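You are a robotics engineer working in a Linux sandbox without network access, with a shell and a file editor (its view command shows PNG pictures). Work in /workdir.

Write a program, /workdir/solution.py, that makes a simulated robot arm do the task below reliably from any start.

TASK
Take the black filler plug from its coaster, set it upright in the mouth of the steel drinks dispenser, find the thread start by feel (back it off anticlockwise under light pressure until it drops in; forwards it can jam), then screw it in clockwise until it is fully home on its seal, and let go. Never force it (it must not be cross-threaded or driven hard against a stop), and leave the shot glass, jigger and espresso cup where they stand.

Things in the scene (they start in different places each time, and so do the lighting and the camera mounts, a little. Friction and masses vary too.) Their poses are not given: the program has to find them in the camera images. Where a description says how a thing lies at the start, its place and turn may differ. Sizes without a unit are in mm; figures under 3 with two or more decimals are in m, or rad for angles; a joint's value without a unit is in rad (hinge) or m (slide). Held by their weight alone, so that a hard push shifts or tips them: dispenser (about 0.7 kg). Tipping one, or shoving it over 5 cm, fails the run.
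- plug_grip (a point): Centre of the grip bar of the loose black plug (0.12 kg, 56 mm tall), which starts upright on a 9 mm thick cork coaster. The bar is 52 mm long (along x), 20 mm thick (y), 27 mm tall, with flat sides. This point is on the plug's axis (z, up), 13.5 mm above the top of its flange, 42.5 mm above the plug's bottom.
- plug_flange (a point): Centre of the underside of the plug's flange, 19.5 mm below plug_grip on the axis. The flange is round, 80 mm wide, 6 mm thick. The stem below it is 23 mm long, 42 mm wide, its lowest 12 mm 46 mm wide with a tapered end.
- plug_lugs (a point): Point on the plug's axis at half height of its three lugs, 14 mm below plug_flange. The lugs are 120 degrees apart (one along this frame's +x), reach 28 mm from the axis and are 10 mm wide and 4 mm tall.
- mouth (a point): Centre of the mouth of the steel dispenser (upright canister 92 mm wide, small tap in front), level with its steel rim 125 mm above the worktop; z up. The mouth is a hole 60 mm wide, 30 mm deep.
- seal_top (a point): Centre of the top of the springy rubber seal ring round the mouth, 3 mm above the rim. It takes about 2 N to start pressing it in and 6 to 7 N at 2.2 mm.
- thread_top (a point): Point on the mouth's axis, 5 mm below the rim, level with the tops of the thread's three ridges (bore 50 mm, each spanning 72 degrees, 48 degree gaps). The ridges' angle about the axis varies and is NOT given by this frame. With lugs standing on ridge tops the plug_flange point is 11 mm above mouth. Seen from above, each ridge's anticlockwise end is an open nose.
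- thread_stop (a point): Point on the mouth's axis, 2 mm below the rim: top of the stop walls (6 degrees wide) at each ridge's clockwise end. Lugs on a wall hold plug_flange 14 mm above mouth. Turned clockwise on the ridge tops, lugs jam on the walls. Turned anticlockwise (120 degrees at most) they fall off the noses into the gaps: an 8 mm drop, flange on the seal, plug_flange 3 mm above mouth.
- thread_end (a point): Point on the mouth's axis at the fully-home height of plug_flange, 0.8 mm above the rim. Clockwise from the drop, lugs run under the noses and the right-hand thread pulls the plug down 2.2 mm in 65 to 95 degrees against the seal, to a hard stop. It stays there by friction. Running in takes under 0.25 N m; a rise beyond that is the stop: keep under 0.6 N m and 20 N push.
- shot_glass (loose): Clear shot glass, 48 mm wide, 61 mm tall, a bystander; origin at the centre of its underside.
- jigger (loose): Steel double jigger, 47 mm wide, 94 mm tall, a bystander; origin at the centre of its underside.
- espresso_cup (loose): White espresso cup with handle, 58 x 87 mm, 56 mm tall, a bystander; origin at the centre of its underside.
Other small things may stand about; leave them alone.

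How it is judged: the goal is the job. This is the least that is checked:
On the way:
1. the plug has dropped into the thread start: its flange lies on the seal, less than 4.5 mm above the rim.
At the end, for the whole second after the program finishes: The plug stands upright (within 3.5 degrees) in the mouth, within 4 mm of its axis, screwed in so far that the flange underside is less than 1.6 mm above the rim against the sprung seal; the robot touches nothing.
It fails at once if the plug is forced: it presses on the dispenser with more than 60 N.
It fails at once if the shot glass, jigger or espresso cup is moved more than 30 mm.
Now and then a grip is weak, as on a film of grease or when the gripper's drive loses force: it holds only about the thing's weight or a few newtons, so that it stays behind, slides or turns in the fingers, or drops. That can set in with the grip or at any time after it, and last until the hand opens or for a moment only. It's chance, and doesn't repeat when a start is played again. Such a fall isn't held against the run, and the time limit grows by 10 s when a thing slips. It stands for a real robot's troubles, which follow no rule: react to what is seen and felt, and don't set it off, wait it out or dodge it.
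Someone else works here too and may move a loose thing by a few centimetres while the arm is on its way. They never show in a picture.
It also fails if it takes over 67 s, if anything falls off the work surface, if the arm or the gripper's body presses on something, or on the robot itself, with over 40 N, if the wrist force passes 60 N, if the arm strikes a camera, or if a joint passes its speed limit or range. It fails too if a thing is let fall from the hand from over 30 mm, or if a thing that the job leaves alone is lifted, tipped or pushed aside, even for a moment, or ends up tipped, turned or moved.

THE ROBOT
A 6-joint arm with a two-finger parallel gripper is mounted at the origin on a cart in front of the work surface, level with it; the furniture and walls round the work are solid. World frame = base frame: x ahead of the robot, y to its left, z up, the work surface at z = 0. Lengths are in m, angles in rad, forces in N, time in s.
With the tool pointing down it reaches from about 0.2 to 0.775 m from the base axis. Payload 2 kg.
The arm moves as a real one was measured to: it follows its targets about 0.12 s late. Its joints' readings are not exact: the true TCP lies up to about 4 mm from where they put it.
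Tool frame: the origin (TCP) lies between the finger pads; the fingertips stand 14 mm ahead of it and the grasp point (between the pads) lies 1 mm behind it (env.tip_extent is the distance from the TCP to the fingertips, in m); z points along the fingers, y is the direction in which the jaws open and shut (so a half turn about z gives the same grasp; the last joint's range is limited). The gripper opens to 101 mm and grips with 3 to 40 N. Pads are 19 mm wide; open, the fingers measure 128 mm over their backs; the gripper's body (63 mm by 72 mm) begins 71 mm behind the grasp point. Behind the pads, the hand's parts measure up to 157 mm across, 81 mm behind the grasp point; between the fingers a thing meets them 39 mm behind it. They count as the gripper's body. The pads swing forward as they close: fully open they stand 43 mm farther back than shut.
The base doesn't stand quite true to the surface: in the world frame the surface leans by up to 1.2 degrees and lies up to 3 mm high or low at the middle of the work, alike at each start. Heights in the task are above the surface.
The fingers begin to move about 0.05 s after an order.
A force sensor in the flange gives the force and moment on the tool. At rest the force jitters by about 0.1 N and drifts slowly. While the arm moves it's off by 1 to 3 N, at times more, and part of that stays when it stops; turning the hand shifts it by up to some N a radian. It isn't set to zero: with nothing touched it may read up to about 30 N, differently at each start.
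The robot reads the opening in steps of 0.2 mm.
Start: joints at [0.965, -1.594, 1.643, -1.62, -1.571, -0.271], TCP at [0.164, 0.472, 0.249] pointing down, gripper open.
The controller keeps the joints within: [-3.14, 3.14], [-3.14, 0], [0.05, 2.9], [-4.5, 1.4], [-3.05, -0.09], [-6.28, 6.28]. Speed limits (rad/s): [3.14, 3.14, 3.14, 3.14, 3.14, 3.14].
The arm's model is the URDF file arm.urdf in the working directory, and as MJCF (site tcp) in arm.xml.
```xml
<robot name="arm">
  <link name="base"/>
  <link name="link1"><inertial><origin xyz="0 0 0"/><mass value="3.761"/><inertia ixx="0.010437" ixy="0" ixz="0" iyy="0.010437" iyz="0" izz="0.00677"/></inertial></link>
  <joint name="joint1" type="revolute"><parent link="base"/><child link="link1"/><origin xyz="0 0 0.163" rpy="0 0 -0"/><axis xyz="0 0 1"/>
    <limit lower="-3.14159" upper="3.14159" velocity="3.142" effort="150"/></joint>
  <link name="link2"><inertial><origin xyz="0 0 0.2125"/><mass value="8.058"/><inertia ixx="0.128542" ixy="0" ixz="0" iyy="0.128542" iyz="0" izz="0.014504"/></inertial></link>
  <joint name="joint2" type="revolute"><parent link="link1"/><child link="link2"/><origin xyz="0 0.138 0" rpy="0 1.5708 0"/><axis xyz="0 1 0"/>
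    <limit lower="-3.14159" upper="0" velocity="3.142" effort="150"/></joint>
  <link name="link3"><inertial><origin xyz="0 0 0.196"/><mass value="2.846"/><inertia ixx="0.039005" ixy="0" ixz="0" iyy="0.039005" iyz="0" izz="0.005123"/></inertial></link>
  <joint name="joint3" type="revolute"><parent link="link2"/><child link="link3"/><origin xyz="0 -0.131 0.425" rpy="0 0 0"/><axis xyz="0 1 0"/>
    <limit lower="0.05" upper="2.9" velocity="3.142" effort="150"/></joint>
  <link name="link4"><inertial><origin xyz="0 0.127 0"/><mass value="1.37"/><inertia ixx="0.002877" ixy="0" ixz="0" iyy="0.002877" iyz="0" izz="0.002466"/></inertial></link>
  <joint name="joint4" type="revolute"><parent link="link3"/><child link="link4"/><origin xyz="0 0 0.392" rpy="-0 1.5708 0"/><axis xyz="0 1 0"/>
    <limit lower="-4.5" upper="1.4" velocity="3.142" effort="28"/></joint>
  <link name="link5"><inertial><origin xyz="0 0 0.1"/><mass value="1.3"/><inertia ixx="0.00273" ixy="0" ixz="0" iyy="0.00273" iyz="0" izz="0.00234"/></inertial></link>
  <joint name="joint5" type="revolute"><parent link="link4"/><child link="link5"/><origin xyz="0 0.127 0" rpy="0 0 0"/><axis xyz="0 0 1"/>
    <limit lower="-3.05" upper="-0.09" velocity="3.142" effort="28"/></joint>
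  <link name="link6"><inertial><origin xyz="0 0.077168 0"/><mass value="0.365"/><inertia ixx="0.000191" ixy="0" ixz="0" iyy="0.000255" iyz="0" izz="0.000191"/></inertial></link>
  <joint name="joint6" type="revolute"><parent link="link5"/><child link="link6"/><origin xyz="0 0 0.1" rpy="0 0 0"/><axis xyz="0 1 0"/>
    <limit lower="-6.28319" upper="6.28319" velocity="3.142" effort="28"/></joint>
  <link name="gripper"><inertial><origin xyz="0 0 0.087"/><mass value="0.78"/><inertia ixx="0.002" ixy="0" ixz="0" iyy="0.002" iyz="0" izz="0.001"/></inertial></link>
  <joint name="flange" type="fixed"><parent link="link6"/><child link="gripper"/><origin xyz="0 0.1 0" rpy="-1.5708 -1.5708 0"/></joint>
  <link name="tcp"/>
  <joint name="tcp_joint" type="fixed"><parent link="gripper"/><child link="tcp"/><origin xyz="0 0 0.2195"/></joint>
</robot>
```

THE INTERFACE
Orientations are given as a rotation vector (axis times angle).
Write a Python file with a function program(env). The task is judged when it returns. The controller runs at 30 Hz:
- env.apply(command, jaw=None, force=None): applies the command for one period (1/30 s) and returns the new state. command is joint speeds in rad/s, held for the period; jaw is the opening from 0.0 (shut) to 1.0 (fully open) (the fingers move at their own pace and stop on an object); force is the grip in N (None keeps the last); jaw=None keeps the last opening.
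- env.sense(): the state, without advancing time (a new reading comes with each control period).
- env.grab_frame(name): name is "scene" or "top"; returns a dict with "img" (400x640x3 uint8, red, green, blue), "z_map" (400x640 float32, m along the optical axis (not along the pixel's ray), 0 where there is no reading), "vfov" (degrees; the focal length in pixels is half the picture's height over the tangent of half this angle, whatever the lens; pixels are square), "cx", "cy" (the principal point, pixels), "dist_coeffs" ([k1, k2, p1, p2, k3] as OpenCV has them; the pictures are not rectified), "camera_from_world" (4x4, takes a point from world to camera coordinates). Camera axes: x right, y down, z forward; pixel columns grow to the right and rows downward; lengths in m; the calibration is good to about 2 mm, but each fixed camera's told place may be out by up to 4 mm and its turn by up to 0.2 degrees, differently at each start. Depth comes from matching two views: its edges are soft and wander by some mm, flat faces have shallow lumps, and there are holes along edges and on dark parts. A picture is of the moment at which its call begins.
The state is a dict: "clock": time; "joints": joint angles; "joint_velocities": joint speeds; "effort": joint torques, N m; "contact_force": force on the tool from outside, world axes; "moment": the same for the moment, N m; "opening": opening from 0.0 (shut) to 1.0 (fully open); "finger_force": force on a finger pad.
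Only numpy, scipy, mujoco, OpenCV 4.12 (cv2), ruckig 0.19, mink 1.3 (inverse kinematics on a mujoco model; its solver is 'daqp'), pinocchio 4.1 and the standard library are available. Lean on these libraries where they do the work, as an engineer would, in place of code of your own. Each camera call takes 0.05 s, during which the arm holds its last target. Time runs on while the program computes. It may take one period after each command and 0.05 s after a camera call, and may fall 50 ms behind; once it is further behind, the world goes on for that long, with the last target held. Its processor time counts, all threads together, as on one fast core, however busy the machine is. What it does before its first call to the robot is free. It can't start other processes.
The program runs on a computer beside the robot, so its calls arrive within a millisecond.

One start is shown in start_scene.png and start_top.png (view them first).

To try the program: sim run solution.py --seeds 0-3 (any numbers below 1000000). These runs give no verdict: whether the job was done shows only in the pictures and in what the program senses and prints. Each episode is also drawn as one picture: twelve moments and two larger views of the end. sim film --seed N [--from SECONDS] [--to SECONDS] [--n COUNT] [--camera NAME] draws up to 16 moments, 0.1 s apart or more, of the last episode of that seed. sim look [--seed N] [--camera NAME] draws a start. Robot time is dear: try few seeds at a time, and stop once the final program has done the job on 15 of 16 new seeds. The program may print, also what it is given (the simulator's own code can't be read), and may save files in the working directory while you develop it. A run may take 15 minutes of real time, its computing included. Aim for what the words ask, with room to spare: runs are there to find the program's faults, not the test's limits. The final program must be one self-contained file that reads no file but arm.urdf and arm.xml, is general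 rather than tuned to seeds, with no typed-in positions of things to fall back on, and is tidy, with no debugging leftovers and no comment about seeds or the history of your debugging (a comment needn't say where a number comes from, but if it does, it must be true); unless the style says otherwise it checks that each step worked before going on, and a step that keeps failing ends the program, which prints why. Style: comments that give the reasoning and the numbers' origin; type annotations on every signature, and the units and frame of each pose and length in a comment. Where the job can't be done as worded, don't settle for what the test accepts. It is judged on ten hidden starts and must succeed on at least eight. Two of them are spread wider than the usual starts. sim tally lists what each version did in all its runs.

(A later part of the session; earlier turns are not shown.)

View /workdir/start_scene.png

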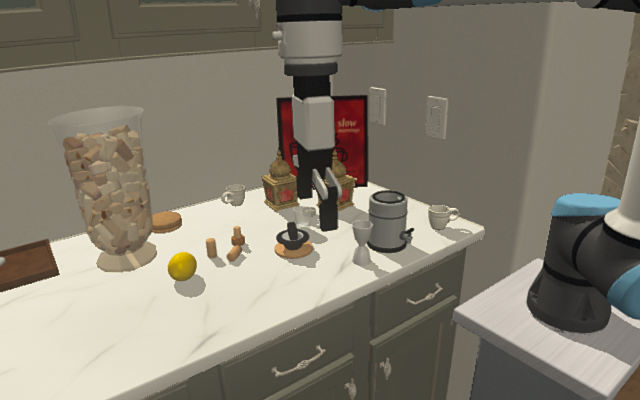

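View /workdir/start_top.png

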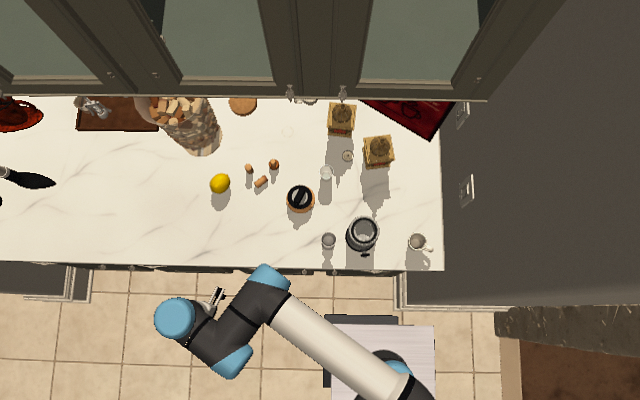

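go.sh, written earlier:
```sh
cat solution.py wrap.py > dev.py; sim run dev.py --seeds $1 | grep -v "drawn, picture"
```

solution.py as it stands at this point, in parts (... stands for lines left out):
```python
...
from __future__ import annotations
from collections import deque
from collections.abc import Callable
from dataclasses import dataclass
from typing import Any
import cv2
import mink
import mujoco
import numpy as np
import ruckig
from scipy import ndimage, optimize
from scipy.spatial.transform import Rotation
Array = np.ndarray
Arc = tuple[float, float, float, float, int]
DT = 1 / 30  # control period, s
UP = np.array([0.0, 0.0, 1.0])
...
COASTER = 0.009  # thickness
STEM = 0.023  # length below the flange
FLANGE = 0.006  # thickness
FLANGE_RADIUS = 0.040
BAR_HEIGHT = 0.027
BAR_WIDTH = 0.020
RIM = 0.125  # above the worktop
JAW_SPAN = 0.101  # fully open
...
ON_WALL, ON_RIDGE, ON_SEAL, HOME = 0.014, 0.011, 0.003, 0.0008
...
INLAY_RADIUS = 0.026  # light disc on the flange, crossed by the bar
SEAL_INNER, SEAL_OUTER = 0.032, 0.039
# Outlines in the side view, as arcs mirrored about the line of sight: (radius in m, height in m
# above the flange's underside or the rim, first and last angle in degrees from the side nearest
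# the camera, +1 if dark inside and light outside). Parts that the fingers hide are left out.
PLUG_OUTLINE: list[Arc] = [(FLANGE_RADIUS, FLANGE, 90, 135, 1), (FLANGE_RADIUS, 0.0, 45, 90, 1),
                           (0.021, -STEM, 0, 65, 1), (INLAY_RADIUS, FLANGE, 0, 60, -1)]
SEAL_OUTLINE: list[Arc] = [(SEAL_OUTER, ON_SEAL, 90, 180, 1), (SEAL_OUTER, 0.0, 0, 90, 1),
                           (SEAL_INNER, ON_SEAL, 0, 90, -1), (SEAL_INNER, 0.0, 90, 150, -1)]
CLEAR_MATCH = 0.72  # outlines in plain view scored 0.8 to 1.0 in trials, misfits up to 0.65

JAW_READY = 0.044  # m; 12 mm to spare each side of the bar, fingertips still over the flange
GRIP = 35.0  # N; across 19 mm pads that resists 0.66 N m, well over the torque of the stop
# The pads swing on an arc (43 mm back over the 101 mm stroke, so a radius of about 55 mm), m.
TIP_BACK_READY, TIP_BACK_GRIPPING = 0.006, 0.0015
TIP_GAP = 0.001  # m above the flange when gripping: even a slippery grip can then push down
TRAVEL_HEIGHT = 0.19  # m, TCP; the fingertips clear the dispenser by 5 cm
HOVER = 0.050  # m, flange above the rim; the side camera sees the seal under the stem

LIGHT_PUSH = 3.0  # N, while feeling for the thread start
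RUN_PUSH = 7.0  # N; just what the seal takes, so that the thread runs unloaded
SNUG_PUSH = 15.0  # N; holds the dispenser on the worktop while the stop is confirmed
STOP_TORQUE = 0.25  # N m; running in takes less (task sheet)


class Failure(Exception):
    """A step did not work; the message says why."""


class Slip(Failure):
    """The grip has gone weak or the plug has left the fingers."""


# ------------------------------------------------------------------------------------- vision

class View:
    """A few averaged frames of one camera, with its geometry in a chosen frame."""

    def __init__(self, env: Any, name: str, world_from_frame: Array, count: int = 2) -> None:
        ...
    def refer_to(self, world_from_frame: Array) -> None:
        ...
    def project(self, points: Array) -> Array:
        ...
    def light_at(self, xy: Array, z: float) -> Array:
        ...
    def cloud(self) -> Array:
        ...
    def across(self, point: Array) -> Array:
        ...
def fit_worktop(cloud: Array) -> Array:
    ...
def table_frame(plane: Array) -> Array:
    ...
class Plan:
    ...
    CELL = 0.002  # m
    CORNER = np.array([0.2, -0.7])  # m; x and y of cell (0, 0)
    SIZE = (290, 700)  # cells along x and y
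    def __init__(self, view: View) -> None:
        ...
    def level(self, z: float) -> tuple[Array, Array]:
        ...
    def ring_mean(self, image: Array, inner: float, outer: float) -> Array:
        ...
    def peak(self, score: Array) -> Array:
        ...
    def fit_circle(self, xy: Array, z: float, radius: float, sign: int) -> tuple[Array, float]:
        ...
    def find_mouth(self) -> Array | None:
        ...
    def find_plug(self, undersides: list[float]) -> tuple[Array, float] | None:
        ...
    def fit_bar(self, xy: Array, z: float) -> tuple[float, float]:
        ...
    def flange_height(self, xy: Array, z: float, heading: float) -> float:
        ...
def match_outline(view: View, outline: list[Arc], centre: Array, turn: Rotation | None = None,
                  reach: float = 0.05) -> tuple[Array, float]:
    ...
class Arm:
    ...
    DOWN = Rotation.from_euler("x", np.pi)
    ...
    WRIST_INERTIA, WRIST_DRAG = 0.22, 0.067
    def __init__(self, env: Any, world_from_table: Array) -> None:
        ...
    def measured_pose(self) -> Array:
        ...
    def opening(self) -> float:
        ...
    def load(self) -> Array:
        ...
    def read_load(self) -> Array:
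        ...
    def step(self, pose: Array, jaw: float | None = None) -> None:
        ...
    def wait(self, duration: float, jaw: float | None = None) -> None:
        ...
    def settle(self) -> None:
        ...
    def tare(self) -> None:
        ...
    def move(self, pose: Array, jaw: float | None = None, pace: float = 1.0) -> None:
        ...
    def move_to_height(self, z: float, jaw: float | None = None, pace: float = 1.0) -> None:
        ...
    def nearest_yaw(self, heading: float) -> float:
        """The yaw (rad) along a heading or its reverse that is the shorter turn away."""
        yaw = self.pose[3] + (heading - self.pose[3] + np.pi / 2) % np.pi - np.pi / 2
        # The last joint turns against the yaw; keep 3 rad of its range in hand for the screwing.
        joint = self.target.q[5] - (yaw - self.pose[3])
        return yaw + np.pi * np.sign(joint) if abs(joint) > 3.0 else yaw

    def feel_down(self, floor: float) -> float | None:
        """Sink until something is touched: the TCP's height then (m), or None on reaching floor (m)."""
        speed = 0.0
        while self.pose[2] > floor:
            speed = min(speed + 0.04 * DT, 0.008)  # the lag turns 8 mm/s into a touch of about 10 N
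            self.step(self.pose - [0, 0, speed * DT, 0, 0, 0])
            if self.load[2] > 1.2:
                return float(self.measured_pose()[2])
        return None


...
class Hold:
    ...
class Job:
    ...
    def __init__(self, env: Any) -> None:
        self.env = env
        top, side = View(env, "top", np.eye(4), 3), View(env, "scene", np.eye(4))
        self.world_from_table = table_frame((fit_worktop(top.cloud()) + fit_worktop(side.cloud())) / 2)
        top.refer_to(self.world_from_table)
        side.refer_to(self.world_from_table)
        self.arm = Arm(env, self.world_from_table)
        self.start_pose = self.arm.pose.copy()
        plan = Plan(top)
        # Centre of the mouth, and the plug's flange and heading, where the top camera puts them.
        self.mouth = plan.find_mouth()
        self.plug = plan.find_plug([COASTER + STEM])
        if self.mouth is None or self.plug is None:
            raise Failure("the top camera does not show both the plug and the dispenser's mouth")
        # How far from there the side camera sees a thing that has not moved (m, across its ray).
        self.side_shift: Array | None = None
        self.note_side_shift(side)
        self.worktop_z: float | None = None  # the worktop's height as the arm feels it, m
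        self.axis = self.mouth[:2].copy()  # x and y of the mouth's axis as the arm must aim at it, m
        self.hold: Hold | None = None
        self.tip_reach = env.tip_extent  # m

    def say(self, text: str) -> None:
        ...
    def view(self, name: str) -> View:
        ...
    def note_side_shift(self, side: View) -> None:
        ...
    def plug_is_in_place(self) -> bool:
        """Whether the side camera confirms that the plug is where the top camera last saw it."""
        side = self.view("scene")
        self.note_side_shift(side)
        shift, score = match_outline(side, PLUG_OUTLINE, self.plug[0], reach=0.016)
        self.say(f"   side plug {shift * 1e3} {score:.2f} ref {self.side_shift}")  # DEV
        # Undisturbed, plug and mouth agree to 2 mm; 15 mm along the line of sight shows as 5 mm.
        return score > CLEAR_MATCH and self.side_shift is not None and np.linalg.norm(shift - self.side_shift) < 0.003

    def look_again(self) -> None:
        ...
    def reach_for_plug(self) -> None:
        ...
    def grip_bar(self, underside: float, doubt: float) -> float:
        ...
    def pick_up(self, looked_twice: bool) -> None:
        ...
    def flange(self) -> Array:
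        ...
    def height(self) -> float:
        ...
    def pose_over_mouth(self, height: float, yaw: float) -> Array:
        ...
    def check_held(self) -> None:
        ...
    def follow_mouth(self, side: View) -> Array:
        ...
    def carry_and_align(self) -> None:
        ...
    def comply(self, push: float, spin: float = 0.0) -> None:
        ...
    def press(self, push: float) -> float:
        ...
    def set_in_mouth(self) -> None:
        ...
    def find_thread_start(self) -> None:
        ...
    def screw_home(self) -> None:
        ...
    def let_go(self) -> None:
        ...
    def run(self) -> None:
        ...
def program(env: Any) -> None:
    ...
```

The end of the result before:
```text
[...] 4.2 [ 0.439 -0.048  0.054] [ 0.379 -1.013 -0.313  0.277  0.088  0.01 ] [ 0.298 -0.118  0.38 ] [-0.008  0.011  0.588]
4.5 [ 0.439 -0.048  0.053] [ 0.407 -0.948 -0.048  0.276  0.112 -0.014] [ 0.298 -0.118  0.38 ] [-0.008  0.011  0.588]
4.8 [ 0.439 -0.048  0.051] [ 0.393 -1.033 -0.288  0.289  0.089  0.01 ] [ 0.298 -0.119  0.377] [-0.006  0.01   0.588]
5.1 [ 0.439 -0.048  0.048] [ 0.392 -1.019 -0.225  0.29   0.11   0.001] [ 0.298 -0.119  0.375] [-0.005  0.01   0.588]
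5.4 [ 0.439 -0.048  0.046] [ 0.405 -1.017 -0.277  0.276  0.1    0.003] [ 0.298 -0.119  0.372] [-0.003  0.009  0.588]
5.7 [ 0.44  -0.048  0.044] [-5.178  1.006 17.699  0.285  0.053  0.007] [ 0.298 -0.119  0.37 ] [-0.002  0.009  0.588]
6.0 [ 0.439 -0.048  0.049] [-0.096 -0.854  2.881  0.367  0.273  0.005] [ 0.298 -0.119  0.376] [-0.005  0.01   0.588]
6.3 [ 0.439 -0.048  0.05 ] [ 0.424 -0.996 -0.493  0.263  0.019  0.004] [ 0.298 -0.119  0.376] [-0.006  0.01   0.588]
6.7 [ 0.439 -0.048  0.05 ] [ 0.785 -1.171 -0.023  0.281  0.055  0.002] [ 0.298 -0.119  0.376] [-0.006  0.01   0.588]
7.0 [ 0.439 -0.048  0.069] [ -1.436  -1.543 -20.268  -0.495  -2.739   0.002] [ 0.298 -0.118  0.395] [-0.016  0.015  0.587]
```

```bash
cd /workdir; python - <<'E'
s=open('solution.py').read()
a=s.index("    def feel_down(")
head=s[:a]
head=head.replace('''class Slip(Failure):
    """The grip has gone weak or the plug has left the fingers."""
''','''class WeakGrip(Failure):
    """The plug is still between the fingers, but they no longer hold it firmly."""


class Dropped(Failure):
    """The plug has left the fingers."""
''')
head=head.replace('''CLEAR_MATCH = 0.72  # outlines in plain view scored 0.8 to 1.0 in trials, misfits up to 0.65
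''','''# Measured scores: 0.85 to 1 for an outline in plain view, down to 0.7 in shadow or partly hidden.
CLEAR_MATCH, FAIR_MATCH = 0.85, 0.55
''')
head=head.replace('''LIGHT_PUSH = 3.0  # N, while feeling for the thread start
RUN_PUSH = 7.0  # N; just what the seal takes, so that the thread runs unloaded
SNUG_PUSH = 15.0  # N; holds the dispenser on the worktop while the stop is confirmed
STOP_TORQUE = 0.25  # N m; running in takes less (task sheet)
''','''# Pushes, N. They include the plug's weight of 1.2 N.
REST_PUSH = 2.0  # too little to press the seal in
LIGHT_PUSH = 3.5  # while feeling for the thread start
RUN_PUSH = 7.0  # what the seal takes at home, so that the thread runs unloaded
FIRM_PUSH = 13.0  # squeezes the seal flat, flange on the steel rim; the limit is 20
STOP_TORQUE = 0.25  # N m; running in takes less (task sheet)
''')
tail='''    def feel_down(self, floor: float, clear_to: float = np.inf) -> float | None:
        """Sink until something is touched: the TCP's height then (m), or None on reaching floor (m).

        Down to the height clear_to (m) no touch is expected, and the hand goes faster.
        """
        speed = 0.0
        while self.pose[2] > floor:
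            # The lag turns 6 mm/s into a touch of about 12 N. Slowing down takes 5 mm, and the
            # ramp is so gentle that the arm's inertia reads as less than 1 N.
            wanted = 0.02 if self.pose[2] > clear_to + 0.005 else 0.006
            speed = np.clip(wanted, speed - 0.04 * DT, speed + 0.04 * DT)
            self.step(self.pose - [0, 0, speed * DT, 0, 0, 0])
            if self.load[2] > 1.8:
                return float(self.measured_pose()[2])
        return None


# ---------------------------------------------------------------------------------------- job

@dataclass
class Hold:
    """How the plug sits in the hand."""

    lever: Array  # from the TCP to the centre of the flange's underside, m, in axes turned by the yaw
    taken_at: Array  # the pose in which it was gripped
    sound: bool = True  # False once the grip has been felt to weaken or seen to slip


class Job:
    """The steps of the task, and what is known so far about the scene."""

    def __init__(self, env: Any) -> None:
        self.env = env
        top, side = View(env, "top", np.eye(4), 3), View(env, "scene", np.eye(4))
        self.world_from_table = table_frame((fit_worktop(top.cloud()) + fit_worktop(side.cloud())) / 2)
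        top.refer_to(self.world_from_table)
        side.refer_to(self.world_from_table)
        self.arm = Arm(env, self.world_from_table)
        self.start_pose = self.arm.pose.copy()
        plan = Plan(top)
        # As the top camera has them: the mouth's centre (m), the plug's flange (m) and heading (rad).
        self.mouth = plan.find_mouth()
        self.plug = plan.find_plug([COASTER + STEM])
        if self.mouth is None or self.plug is None:
            raise Failure("the top camera does not show both the plug and the dispenser's mouth")
        # How far from there the side camera sees a thing that has not moved (m, across its ray).
        self.side_shift: Array | None = None
        self.note_side_shift(side)
        self.worktop_z: float | None = None  # the worktop's height as the arm feels it, m
        self.axis = self.mouth[:2].copy()  # x and y (m) at which the arm must aim the plug
        self.hold: Hold | None = None
        self.in_mouth = False
        self.turned = 0.0  # clockwise since the plug dropped onto the seal, rad
        # Height of the TCP over the flange's underside when the open fingertips touch its top, m.
        self.touch_height = FLANGE + env.tip_extent - TIP_BACK_READY

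    def say(self, text: str) -> None:
        """Report progress."""
        print(f"{self.arm.state['clock']:5.1f} s  {text}")

    def view(self, name: str) -> View:
        """A fresh look through a camera, in the table frame."""
        return View(self.env, name, self.world_from_table)

    # Finding and gripping the plug

    def note_side_shift(self, side: View) -> None:
        """Record how the two cameras disagree about the mouth, once the side one has it in plain view."""
        if self.side_shift is None:
            shift, score = match_outline(side, SEAL_OUTLINE, self.mouth, reach=0.016)
            if score > CLEAR_MATCH:
                self.side_shift = shift

    def plug_is_in_place(self) -> bool:
        """Whether the side camera confirms that the plug is where the top camera last saw it."""
        side = self.view("scene")
        self.note_side_shift(side)
        shift, score = match_outline(side, PLUG_OUTLINE, self.plug[0], reach=0.016)
        self.say(f"   side plug {shift * 1e3} {score:.2f} ref {self.side_shift}")  # DEV
        # Undisturbed, plug and mouth agree to 2 mm; 15 mm along the line of sight shows as 5 mm.
        return score > FAIR_MATCH and self.side_shift is not None and np.linalg.norm(shift - self.side_shift) < 0.003

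    def look_again(self) -> None:
        """Draw the empty hand back out of the top camera's way and find plug and mouth afresh."""
        arm = self.arm
        arm.move_to_height(max(arm.pose[2], TRAVEL_HEIGHT), JAW_READY)
        near_base = 0.28 * arm.pose[:2] / np.linalg.norm(arm.pose[:2])
        for xy in (near_base, self.start_pose[:2]):
            arm.move(np.array([*xy, arm.pose[2], arm.pose[3], 0, 0]))
            arm.settle()
            plan = Plan(self.view("top"))
            undersides = [STEM, COASTER + STEM]
            mouth = plan.find_mouth()
            if mouth is None:  # the plug may have fallen into it or onto it
                undersides += [RIM + ON_SEAL, RIM + ON_RIDGE, RIM + ON_SEAL + STEM]
            elif np.linalg.norm(mouth - self.mouth) > 0.001:
                self.mouth, self.side_shift = mouth, None
            self.note_side_shift(self.view("scene"))
            self.plug = plan.find_plug(undersides)
            if self.plug is not None:
                return
        raise Failure("no upright plug is to be seen")

    def reach_for_plug(self) -> None:
        """Bring the open fingertips to 12 mm above the bar."""
        arm = self.arm
        flange, heading = self.plug
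        above_bar = flange[2] + self.touch_height + BAR_HEIGHT + 0.012
        arm.move_to_height(max(arm.pose[2], above_bar), JAW_READY)
        arm.move(np.array([*flange[:2], max(TRAVEL_HEIGHT, above_bar), arm.nearest_yaw(heading), 0, 0]), JAW_READY)
        arm.move_to_height(above_bar)

    def grip_bar(self, lowest: float, highest: float) -> float:
        """Feel for the flange with the open fingertips, then grip the bar as low as it can be.

        The flange's underside is expected between two heights (m); returns the height felt (m).
        """
        arm = self.arm
        arm.tare()
        touch = arm.feel_down(lowest + self.touch_height, highest + self.touch_height)
        if touch is None or touch - self.touch_height > highest + 0.003:
            raise Failure("the fingertips did not meet the flange where it should be")
        arm.move_to_height(touch + TIP_BACK_READY - TIP_BACK_GRIPPING + TIP_GAP)
        for _ in range(round(1 / DT)):
            arm.step(arm.pose, jaw=0.0)
            if arm.history[0]["finger_force"] > 1.0:
                break
        if abs(arm.opening - BAR_WIDTH) > 0.003:
            raise Failure(f"the jaws closed to {arm.opening * 1000:.0f} mm, not on the bar")
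        felt = touch - self.touch_height
        self.hold = Hold(np.array([0.0, 0.0, felt - arm.pose[2]]), arm.pose.copy())
        return felt

    def pick_up(self, check: bool) -> None:
        """Grip the plug. Someone may move it as the hand comes, so optionally check from close by."""
        self.reach_for_plug()
        if check and not self.plug_is_in_place():
            self.say("the plug is hidden or has been moved: looking again")
            self.look_again()
            self.reach_for_plug()
        seen = self.plug[0][2]
        expected = seen + (self.worktop_z or 0.0)
        felt = self.grip_bar(expected - 0.011, expected + 0.011)  # cameras and arm err by 4 mm or so each
        if self.worktop_z is None:
            self.worktop_z = felt - seen
        self.say("gripped the plug")
        self.say(f"   worktop {self.worktop_z * 1000:+.1f} felt {felt - expected:.4f} mouth {self.mouth}")  # DEV

    def open_hand(self) -> None:
        """Let go of the plug, which must be standing on something."""
        self.arm.watch, self.hold = None, None
        self.arm.wait(0.3, jaw=JAW_READY)

    def regrip(self) -> None:
        """Let go of the standing plug and take a fresh grip on the middle of its bar."""
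        arm = self.arm
        centre = self.flange()
        highest = arm.pose[2] - self.touch_height  # the open fingertips are certainly above the flange
        lowest = RIM + self.worktop_z - 0.003 if self.in_mouth else highest - BAR_HEIGHT - 0.010
        self.open_hand()
        arm.move(np.concatenate([centre[:2], arm.pose[2:]]))
        self.grip_bar(lowest, highest)
        self.say("took a fresh grip")

    def note_grip(self) -> None:
        """Watch on a plug in the air, where a weak grip can only be noted for later."""
        if self.arm.opening < BAR_WIDTH - 0.005:
            raise Dropped("the plug has left the fingers")
        # A sound grip reads 90 % of the force ordered; a bar that turns pries the jaws apart.
        if self.arm.state["finger_force"] < 0.75 * GRIP or self.arm.opening > BAR_WIDTH + 0.002:
            self.hold.sound = False

    def require_grip(self) -> None:
        """Watch on a plug that can be set down at once."""
        self.note_grip()
        if not self.hold.sound:
            raise WeakGrip("the grip has gone weak")

    def put_back(self) -> None:
        """Stand the held plug where it was picked up."""
        arm, home = self.arm, self.hold.taken_at
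        arm.watch = self.note_grip
        if np.linalg.norm(arm.pose[:2] - home[:2]) > 0.005:
            arm.move_to_height(max(arm.pose[2], self.pose_over_mouth(HOVER, 0.0)[2]))
            arm.move(np.concatenate([home[:2], arm.pose[2:3], home[3:]]))
        # It may have slid down by nearly the bar's height, so that last stretch is done by feel.
        arm.move_to_height(min(arm.pose[2], home[2] + BAR_HEIGHT), pace=0.5)
        arm.settle()
        arm.feel_down(home[2], home[2] + 0.004)
        self.hold.lever[:2] = 0.0

    # Carrying it and lining it up

    def flange(self) -> Array:
        """Centre of the held plug's flange underside (m), by the joint readings."""
        pose = self.arm.measured_pose()
        return pose[:3] + Rotation.from_euler("z", pose[3]).apply(self.hold.lever)

    def height(self) -> float:
        """Height of the held plug's flange above the rim, m."""
        return float(self.flange()[2] - RIM - self.worktop_z)

    def pose_over_mouth(self, height: float, yaw: float) -> Array:
        """The pose that holds the plug on the mouth's axis, its flange a height (m) above the rim."""
        flange = np.append(self.axis, RIM + self.worktop_z + height)
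        return np.concatenate([flange - Rotation.from_euler("z", yaw).apply(self.hold.lever), [yaw, 0.0, 0.0]])

    def hover_over_mouth(self, yaw: float) -> tuple[View, Array]:
        """Hold the plug over the mouth at a yaw (rad), following the dispenser if it is moved.

        Returns the side view from there and the seal's shift in it (m).
        """
        for _ in range(3):
            self.axis = self.mouth[:2].copy()
            self.arm.move(self.pose_over_mouth(HOVER, yaw))
            self.arm.settle()
            side = self.view("scene")
            shift, score = match_outline(side, SEAL_OUTLINE, self.mouth, reach=0.06)
            self.say(f"   side seal {shift * 1e3} {score:.2f}")  # DEV
            if score < FAIR_MATCH or self.side_shift is None:
                raise Failure("the side camera cannot place the mouth")
            if np.linalg.norm(shift - self.side_shift) < 0.0015:
                return side, shift
            ray = self.mouth + (shift - self.side_shift) @ side.across(self.mouth) - side.eye
            moved = side.eye + ray * (RIM - side.eye[2]) / ray[2] - self.mouth
            self.mouth = self.mouth + moved
            self.say(f"the dispenser has been moved by {np.linalg.norm(moved) * 1000:.0f} mm")
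        raise Failure("the dispenser does not stay in one place")

    def see_held_plug(self, side: View, yaw: float) -> Array:
        """Shift (m) in the side view of the hovering plug's lugs, allowing for it to have swung."""
        expected = self.mouth + HOVER * UP
        jaws = np.array([-np.sin(yaw), np.cos(yaw), 0.0])  # flat pads let it swing only about this line
        lugs = -0.014 * UP
        fits = []
        for degrees in range(-36, 37, 6):
            turn = Rotation.from_rotvec(np.radians(degrees) * jaws)
            shift, score = match_outline(side, PLUG_OUTLINE, expected, turn, reach=0.03)
            # In a close call it is upright.
            fits.append((score + 0.05 * (degrees == 0), degrees, shift + side.across(expected) @ (turn.apply(lugs) - lugs)))
        score, degrees, shift = max(fits, key=lambda fit: fit[0])
        self.say(f"   side held {shift * 1e3} {score:.2f} tilt {degrees} {[round(f[0], 2) for f in fits[4:9]]}")  # DEV
        if score < FAIR_MATCH:
            raise Failure("the side camera does not show the plug in the fingers")
        self.hold.sound &= degrees == 0
        return shift

    def carry_and_align(self) -> None:
        """Take the plug over the mouth and measure how it must be held to go in.

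        The cameras and the arm are each some mm out and the mouth leaves 2 mm. Seeing plug and
        seal in one picture cancels those errors; two looks a quarter turn apart also tell where
        along the bar the fingers have it, so that it can be turned about its own axis.
        """
        arm, hold = self.arm, self.hold
        arm.watch = self.require_grip
        arm.move_to_height(self.pose_over_mouth(HOVER, 0.0)[2])
        arm.watch = self.note_grip
        sight = self.mouth - self.side_eye
        first_yaw = arm.nearest_yaw(np.arctan2(sight[1], sight[0]) + np.pi / 4)
        # Least squares for four lengths (m): the top camera's error in x and y, the plug's offset
        # along the bar, and its offset in height. Each equation is (row, value, expected error).
        equations = []
        for yaw in (first_yaw, first_yaw - np.pi / 2):
            side, seal_shift = self.hover_over_mouth(yaw)
            apart = self.see_held_plug(side, yaw) - seal_shift
            bar = np.array([np.cos(yaw), np.sin(yaw), 0.0])
            for direction, value in zip(side.across(self.mouth + HOVER * UP), apart):
                equations.append(([*-direction[:2], direction @ bar, direction[2]], value, 0.0005))
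            hold.sound &= abs(apart[1]) < 0.0045  # more than the errors explain: it has slid down
        heading = hold.taken_at[3]
        equations += [([1, 0, 0, 0], 0.0, 0.004), ([0, 1, 0, 0], 0.0, 0.004),
                      ([0, 0, 0, 1], 0.0, 0.001 if hold.sound else 0.02),
                      # That same camera error made the fingers grip the bar off centre.
                      ([np.cos(heading), np.sin(heading), -1, 0], 0.0, 0.0012 if hold.sound else 0.005)]
        rows, values, errors = (np.array(column, float) for column in zip(*equations))
        found = np.linalg.lstsq(rows / errors[:, None], values / errors, rcond=None)[0]
        self.axis = self.mouth[:2] + found[:2]
        hold.lever += [found[2], 0.0, 0.0 if hold.sound else found[3]]
        self.say("lined up with the mouth")
        self.say(f"   corrections {np.round(found * 1000, 1)} sound {hold.sound}")  # DEV

    # Working by feel

    def comply(self, push: float, spin: float = 0.0) -> None:
        """One period of pressing down with push (N) and turning about the plug's axis at spin (rad/s)."""
        arm = self.arm
        force = arm.load[:3]
        # The arm gives about 1 mm per 11 N and runs 0.15 s late: 0.45 mm/s per N settles without
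        # bouncing. With nothing under it the plug sinks at 7 mm/s.
        rise = np.clip(0.00045 * (force[2] - push), -0.004, 0.004) + np.interp(force[2], [1.0, 1.8], [-0.0055, 0.0])
        rise = max(rise, arm.velocity[2] - 0.04 * DT, -0.007)
        # Give way sideways, since some 3 N would shift the dispenser; friction alone makes up to 0.8 N.
        size = np.linalg.norm(force[:2])
        slide = force[:2] / max(size, 0.8) * np.clip(0.0008 * (size - 0.8), 0.0, 0.004)
        spin = np.clip(spin, arm.velocity[3] - 2.5 * DT, arm.velocity[3] + 2.5 * DT)
        lever = Rotation.from_euler("z", arm.pose[3]).apply(self.hold.lever)
        velocity = np.append(slide, rise) - spin * np.cross(UP, lever)
        arm.step(arm.pose + DT * np.concatenate([velocity, [spin, 0.0, 0.0]]))

    def press(self, push: float) -> float:
        """Sink or rise until the plug rests under push (N); returns its height above the rim (m)."""
        heights: deque[float] = deque(maxlen=7)
        for _ in range(round(8 / DT)):
            self.comply(push)
            heights.append(self.height())
            if heights[-1] < -0.005:
                raise Failure("the plug met nothing where the mouth should be")
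            if len(heights) == heights.maxlen and np.ptp(heights) < 0.00012 and abs(self.arm.load[2] - push) < 0.8:
                return heights[-1]
        raise Failure("the plug does not come to rest")

    def back_off(self, most: float) -> bool:
        """Turn anticlockwise under light pressure, by most (rad) at most; True once the plug sinks."""
        arm = self.arm
        height, limit = self.height(), arm.pose[3] + most
        while arm.pose[3] < limit:
            self.comply(LIGHT_PUSH, np.radians(25))
            # Stop as soon as it sinks: the next stop wall is only 26 degrees on.
            if self.height() < height - 0.001:
                return True
            if abs(arm.load[5]) > STOP_TORQUE:
                raise Failure("the plug binds when backed off")
        return False

    def step_off_edge(self, height: float) -> None:
        """Lift the plug off the mouth's edge, where it stands at a height (m), and move it inward."""
        arm = self.arm
        # The moment tells on which side it stands; the hole is on the other.
        load = np.mean(arm.loads, axis=0) - arm.zero
        depth = self.hold.lever[2] - 0.018  # lugs and stem end relative to the TCP, m
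        contact = (np.array([-load[4], load[3]]) + depth * load[:2]) / load[2]
        contact -= Rotation.from_euler("z", arm.pose[3]).apply(self.hold.lever)[:2]
        self.say(f"   contact {contact * 1e3}")  # DEV
        # The stem only meets the rim when it is over 7 mm out, a lug when it is over 2 mm out.
        stride = 0.005 if height > STEM - 0.002 else 0.002
        self.axis = self.flange()[:2] - stride * contact / np.linalg.norm(contact)
        arm.move_to_height(arm.pose[2] + 0.003)
        arm.move(self.pose_over_mouth(height + 0.003, arm.pose[3]))
        arm.tare()

    def set_in_mouth(self) -> None:
        """Lower the plug until its lugs are inside the mouth."""
        arm = self.arm
        arm.move(self.pose_over_mouth(STEM + ON_SEAL + 0.003, arm.pose[3]), pace=0.4)
        arm.tare()
        for _ in range(5):
            # A weak grip could not press: it only lowers the plug until something bears it.
            while arm.load[2] < 1.5 and self.height() > -0.003:
                self.comply(LIGHT_PUSH)
            self.in_mouth = True
            arm.watch = self.require_grip
            height = self.press(LIGHT_PUSH)
            self.say(f"landed {height * 1000:.1f} mm above the rim")
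            if height < (ON_RIDGE + ON_WALL) / 2:
                return
            # On a stop wall, or a lug on the rim 2 mm higher? Within 28 degrees it is off a wall.
            if height < ON_WALL + 0.0035 and self.back_off(np.radians(40)):
                return
            self.step_off_edge(self.press(LIGHT_PUSH))
        raise Failure("the plug keeps landing on the edge of the mouth")

    def find_thread_start(self) -> None:
        """Back off until the lugs drop into the gaps and the flange lies on the seal."""
        while (height := self.press(LIGHT_PUSH)) > (ON_RIDGE + ON_SEAL) / 2:
            if not self.back_off(np.radians(130)):
                raise Failure("the plug did not drop in a third of a turn")
        self.say(f"on the seal, {height * 1000:.1f} mm above the rim")

    def run_in(self, push: float) -> bool:
        """Turn clockwise under push (N) until the torque shows the stop; False if it never does.

        The dispenser is so light that at the stop it turns with the plug, before the torque gets
        to STOP_TORQUE. So the stop is also known by a sudden step, from about 0.07 to 0.14 N m.
        """
        arm = self.arm
        if self.turned > np.radians(40):  # resuming, perhaps at the stop: a step needs a run-up
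            for _ in range(round(0.8 / DT)):
                self.comply(push, np.radians(20))
            self.turned -= np.radians(16)
        limit = max(np.radians(105), self.turned + np.radians(50))  # the stop is 95 degrees on at most
        torques: deque[float] = deque(maxlen=20)
        ticks = 0
        while self.turned < limit:
            # Slowly from 15 degrees before the stop can come, since the arm runs late.
            self.comply(push, -np.radians(28 if self.turned < np.radians(50) and limit < np.radians(106) else 16))
            self.turned -= arm.velocity[3] * DT
            ticks += 1
            if ticks > 9:  # by now the turn is steady
                torques.append(arm.load[5])
            if arm.load[5] > STOP_TORQUE:
                return True
            if self.turned > np.radians(58) and len(torques) > 10:
                recent = np.array(torques)
                if recent[-3:].mean() > np.median(recent[:-4]) + 0.03:
                    return True
        return False

    def screw_home(self) -> None:
        """Run the plug in to the stop and check that the thread holds the seal down."""
        # If the dispenser turns with the plug too early, a harder push holds it on the worktop.
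        for push in (RUN_PUSH, FIRM_PUSH):
            stopped = self.run_in(push)
            self.say(f"turned {np.degrees(self.turned):.0f} degrees " + ("to the stop" if stopped else "and felt no stop"))
            # Pressed onto the rim and eased again, it rises by 0.8 mm when home and 3 mm when loose.
            rim = self.press(FIRM_PUSH)
            gap = self.press(REST_PUSH) - rim
            self.say(f"the flange springs back {gap * 1000:.2f} mm from the rim")
            if gap < HOME + 0.0004:  # the hand's own give adds about 0.2 mm
                return
        raise Failure("the thread does not hold the plug down")

    # The whole job

    def recover(self, trouble: Failure) -> None:
        """Get back to a state from which the job can go on, never letting go in the air."""
        if self.hold is not None and not isinstance(trouble, Dropped):
            if self.in_mouth and (isinstance(trouble, WeakGrip) or self.turned > 0):
                self.regrip()
                return
            self.in_mouth = False
            self.put_back()
            if isinstance(trouble, WeakGrip):
                self.regrip()
                return
        self.in_mouth = False
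        self.open_hand()
        self.look_again()

    def finish(self) -> None:
        """Open the hand and raise it clear."""
        self.open_hand()
        self.arm.move_to_height(self.arm.pose[2] + 0.045)
        self.arm.settle()

    def run(self) -> None:
        """Do the job, taking up to five setbacks."""
        trouble = None
        for _ in range(6):
            try:
                if trouble is not None:
                    self.recover(trouble)
                if self.hold is None:
                    self.pick_up(check=trouble is None)
                if not self.in_mouth:
                    self.carry_and_align()
                    self.set_in_mouth()
                self.arm.watch = self.require_grip
                if self.turned <= 0:
                    self.find_thread_start()
                self.screw_home()
                self.finish()
                self.say("done: the plug is home")
                return
            except Failure as error:
                trouble = error
                self.say(str(error))
        if self.hold is None or self.in_mouth:
            self.finish()
        raise Failure(f"too many setbacks, the last: {trouble}")


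def program(env: Any) -> None:
    """Entry point."""
    try:
        Job(env).run()
    except Failure as trouble:
        print(f"Stopped: {trouble}")
'''
tail=tail.replace("        self.note_side_shift(side)\n        self.worktop_z","        self.note_side_shift(side)\n        self.side_eye = side.eye  # the side camera's centre, m\n        self.worktop_z")
open('solution.py','w').write(head+tail)
E
bash go.sh 4-11
```

```text
seed 4: ran (27.33 s, 0.58 s of it while the program computed)
  peaks (forces smoothed over 0.04 s; joint_speed as a share of its limit): {'wrist_N': 11.06, 'joint_speed': 0.63}
  printed:
       plug? 0.032 [0.4391 0.4108] 115 0.66 0.99 0.0394
      2.4 s     side plug [-2.8 -3. ] 0.93 ref [-0.0048 -0.0026]
      7.0 s  gripped the plug
      7.0 s     worktop +2.2 felt 0.0022 mouth [0.5293 0.0384 0.125 ]
      9.4 s     side seal [-4.8 -2.6] 0.92
      9.4 s     side held [-3.6 -1.8] 0.84 tilt 0 [0.66, 0.7, 0.84, 0.63, 0.5]
     11.3 s     side seal [-4.8 -2.6] 0.92
     11.3 s     side held [ 3.2 -1.8] 0.84 tilt 0 [0.71, 0.75, 0.84, 0.6, 0.53]
     11.3 s  lined up with the mouth
     11.3 s     corrections [ 5.7  0.8  4.7 -0.7] sound True
     15.9 s  landed 10.9 mm above the rim
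     20.0 s  on the seal, 2.2 mm above the rim
     23.2 s  turned 73 degrees to the stop
     24.9 s  the flange springs back 0.71 mm from the rim
     26.0 s  done: the plug is home
    log 222242
seed 5: ran (30.59 s, 0.57 s of it while the program computed)
  peaks (forces smoothed over 0.04 s; joint_speed as a share of its limit): {'wrist_N': 12.5, 'joint_speed': 0.63}
  printed:
       plug? 0.032 [ 0.5752 -0.0282] 100 0.63 0.94 0.038
      2.9 s     side plug [-5.4 -2.4] 0.70 ref [-0.0048 -0.0026]
      7.4 s  gripped the plug
      7.4 s     worktop +2.6 felt 0.0026 mouth [0.429  0.2392 0.125 ]
      9.6 s     side seal [-4.6 -2.6] 0.96
      9.6 s     side held [-7.4348 -5.2344] 0.77 tilt -6 [0.72, 0.77, 0.75, 0.59, 0.54]
     11.4 s     side seal [-4.6 -2.6] 0.96
     11.4 s     side held [ 3.2348 -5.4344] 0.83 tilt -6 [0.76, 0.83, 0.74, 0.49, 0.57]
     11.4 s  lined up with the mouth
     11.4 s     corrections [3.5 0.3 7.5 1.9] sound False
     14.4 s  the grip has gone weak
     17.6 s  took a fresh grip
     23.5 s  on the seal, 2.3 mm above the rim
     26.9 s  turned 76 degrees to the stop
     28.2 s  the flange springs back 0.77 mm from the rim
     29.3 s  done: the plug is home
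    log 211731
seed 6: ran (29.39 s, 0.57 s of it while the program computed)
  peaks (forces smoothed over 0.04 s; joint_speed as a share of its limit): {'wrist_N': 12.31, 'joint_speed': 0.82}
  printed:
       plug? 0.032 [0.4846 0.3106] 70 0.61 0.97 0.039
      2.5 s     side plug [-3.8  0. ] 0.89 ref [-0.003   0.0012]
      7.5 s  gripped the plug
      7.5 s     worktop -0.8 felt -0.0008 mouth [0.4988 0.0656 0.125 ]
      9.8 s     side seal [-2.8  1.2] 0.94
      9.8 s     side held [-1.6 -0.2] 0.92 tilt 0 [0.48, 0.74, 0.92, 0.77, 0.71]
     11.6 s     side seal [-2.8  1.2] 0.94
     11.6 s     side held [-2.6  0. ] 0.92 tilt 0 [0.36, 0.64, 0.92, 0.81, 0.77]
     11.6 s  lined up with the mouth
     11.6 s     corrections [-0.3  1.4  0.7  1. ] sound True
     15.7 s  landed 12.4 mm above the rim
     22.0 s  on the seal, 1.9 mm above the rim
     25.5 s  turned 77 degrees to the stop
     27.0 s  the flange springs back 0.86 mm from the rim
     28.1 s  done: the plug is home
    log 160803
seed 7: ran (29.97 s, 0.72 s of it while the program computed)
  peaks (forces smoothed over 0.04 s; joint_speed as a share of its limit): {'wrist_N': 12.25, 'joint_speed': 0.63}
  printed:
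       plug? 0.032 [0.5174 0.0425] 78 0.58 0.97 0.0371
      2.7 s     side plug [ 17.6 -14.8] 0.28 ref [0.0032 0.0028]
      2.7 s  the plug is hidden or has been moved: looking again
       plug? 0.023 [0.5192 0.0415] 72 0.58 0.97 0.0376
       plug? 0.032 [0.5174 0.0426] 78 0.59 0.97 0.0376
     11.5 s  gripped the plug
     11.5 s     worktop +2.3 felt 0.0023 mouth [0.3954 0.3969 0.125 ]
     14.0 s     side seal [2.4 2.4] 0.79
     14.0 s     side held [4.2 2.8] 0.69 tilt 0 [0.57, 0.59, 0.69, 0.51, 0.38]
     15.8 s     side seal [2.4 2.4] 0.80
     15.8 s     side held [1.  3.2] 0.72 tilt 0 [0.57, 0.67, 0.72, 0.51, 0.41]
     15.8 s  lined up with the mouth
     15.8 s     corrections [-1.6  1.1 -2.1 -0.7] sound True
     20.3 s  landed 11.1 mm above the rim
     22.5 s  on the seal, 2.9 mm above the rim
     26.0 s  turned 77 degrees to the stop
     27.5 s  the flange springs back 0.89 mm from the rim
     28.7 s  done: the plug is home
    log 181409
seed 8: ran (29.17 s, 0.58 s of it while the program computed)
  peaks (forces smoothed over 0.04 s; joint_speed as a share of its limit): {'wrist_N': 11.91, 'joint_speed': 0.63}; upsets: ['dispenser was moved 16 mm at 2.1 s']
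  printed:
       plug? 0.032 [0.4304 0.2719] 107 0.61 0.98 0.0385
      2.3 s     side plug [-2.8 -3.6] 0.94 ref [-0.003  -0.0024]
      7.2 s  gripped the plug
      7.2 s     worktop +0.4 felt 0.0004 mouth [0.4563 0.0986 0.125 ]
      9.3 s     side seal [-19.2  -1.2] 0.95
      9.3 s  the dispenser has been moved by 16 mm
     10.1 s     side seal [-3.2 -2.6] 0.96
     10.1 s     side held [-2.4 -2.8] 0.88 tilt 0 [0.76, 0.79, 0.88, 0.63, 0.53]
     11.9 s     side seal [-3.  -2.4] 0.95
     11.9 s     side held [ 1.  -2.8] 0.94 tilt 0 [0.78, 0.83, 0.94, 0.72, 0.57]
     11.9 s  lined up with the mouth
     11.9 s     corrections [ 1.9  1.4  2.3 -0.1] sound True
     16.1 s  landed 13.7 mm above the rim
     21.8 s  on the seal, 2.0 mm above the rim
     25.4 s  turned 78 degrees to the stop
     26.7 s  the flange springs back 0.80 mm from the rim
     27.9 s  done: the plug is home
    log 233456
seed 9: ran (27.28 s, 0.53 s of it while the program computed)
  peaks (forces smoothed over 0.04 s; joint_speed as a share of its limit): {'wrist_N': 10.98, 'joint_speed': 0.78}; upsets: ['dispenser was moved 22 mm at 9.1 s']
  printed:
       plug? 0.032 [0.5134 0.0779] 76 0.62 0.9 0.0376
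      2.5 s     side plug [3.4 3.6] 0.75 ref [0.004  0.0038]
      7.4 s  gripped the plug
      7.4 s     worktop +0.6 felt 0.0006 mouth [0.5799 0.2812 0.125 ]
      9.7 s     side seal [23.2  7.4] 0.99
      9.7 s  the dispenser has been moved by 22 mm
     10.5 s     side seal [4.6 4. ] 0.98
     10.5 s     side held [2. 3.] 0.94 tilt 0 [0.74, 0.85, 0.94, 0.7, 0.47]
     12.4 s     side seal [4.6 4. ] 0.98
     12.4 s     side held [-0.4  3. ] 0.92 tilt 0 [0.61, 0.75, 0.92, 0.56, 0.46]
     12.4 s  lined up with the mouth
     12.4 s     corrections [-4.1 -1.8 -1.6  0.6] sound True
     16.8 s  landed 10.8 mm above the rim
     19.6 s  on the seal, 2.4 mm above the rim
     23.1 s  turned 76 degrees to the stop
     24.9 s  the flange springs back 0.93 mm from the rim
     26.0 s  done: the plug is home
    log 176018
seed 10: ran (23.97 s, 0.58 s of it while the program computed)
  peaks (forces smoothed over 0.04 s; joint_speed as a share of its limit): {'wrist_N': 12.64, 'joint_speed': 0.82}
  printed:
       plug? 0.032 [0.4073 0.2272] 70 0.68 0.98 0.0375
      2.3 s     side plug [ 1.2 -2.4] 0.84 ref [ 0.0012 -0.0024]
      6.8 s  gripped the plug
      6.8 s     worktop +2.7 felt 0.0027 mouth [ 0.5709 -0.0084  0.125 ]
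      9.1 s     side seal [ 1.2 -2.4] 0.90
      9.1 s     side held [-0.2 -0.8] 0.90 tilt 0 [0.38, 0.68, 0.9, 0.75, 0.71]
     10.9 s     side seal [ 1.2 -2.4] 0.90
     10.9 s     side held [ 2.4 -0.8] 0.91 tilt 0 [0.45, 0.71, 0.91, 0.79, 0.73]
     10.9 s  lined up with the mouth
     10.9 s     corrections [ 1.7 -1.8 -1.8 -1.2] sound True
     16.4 s  landed 3.0 mm above the rim
     16.7 s  on the seal, 3.0 mm above the rim
     20.1 s  turned 76 degrees to the stop
     21.5 s  the flange springs back 0.87 mm from the rim
     22.7 s  done: the plug is home
    log 232468
seed 11: ran (28.39 s, 0.61 s of it while the program computed)
  peaks (forces smoothed over 0.04 s; joint_speed as a share of its limit): {'wrist_N': 11.63, 'joint_speed': 0.82}
  printed:
       plug? 0.032 [0.4406 0.3009] 67 0.61 0.87 0.0386
      2.4 s     side plug [-2.8 -1.8] 0.95 ref [-0.0026 -0.0018]
      6.7 s  gripped the plug
      6.7 s     worktop +3.6 felt 0.0036 mouth [0.5603 0.0517 0.125 ]
      6.9 s  the grip has gone weak
     11.0 s  took a fresh grip
     13.2 s     side seal [-2.8 -1.8] 0.97
     13.2 s     side held [ 0.2 -0.6] 0.90 tilt 0 [0.52, 0.64, 0.9, 0.75, 0.75]
     15.0 s     side seal [-3.  -1.6] 0.96
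     15.0 s     side held [ 4.  -0.6] 0.93 tilt 0 [0.45, 0.74, 0.93, 0.77, 0.7]
     15.0 s  lined up with the mouth
     15.0 s     corrections [ 5.7  1.5 -2.8 -0.7] sound True
     20.6 s  landed 2.5 mm above the rim
     20.9 s  on the seal, 2.5 mm above the rim
     24.5 s  turned 79 degrees to the stop
     26.0 s  the flange springs back 0.81 mm from the rim
     27.1 s  done: the plug is home
    log 191660
8 run
```

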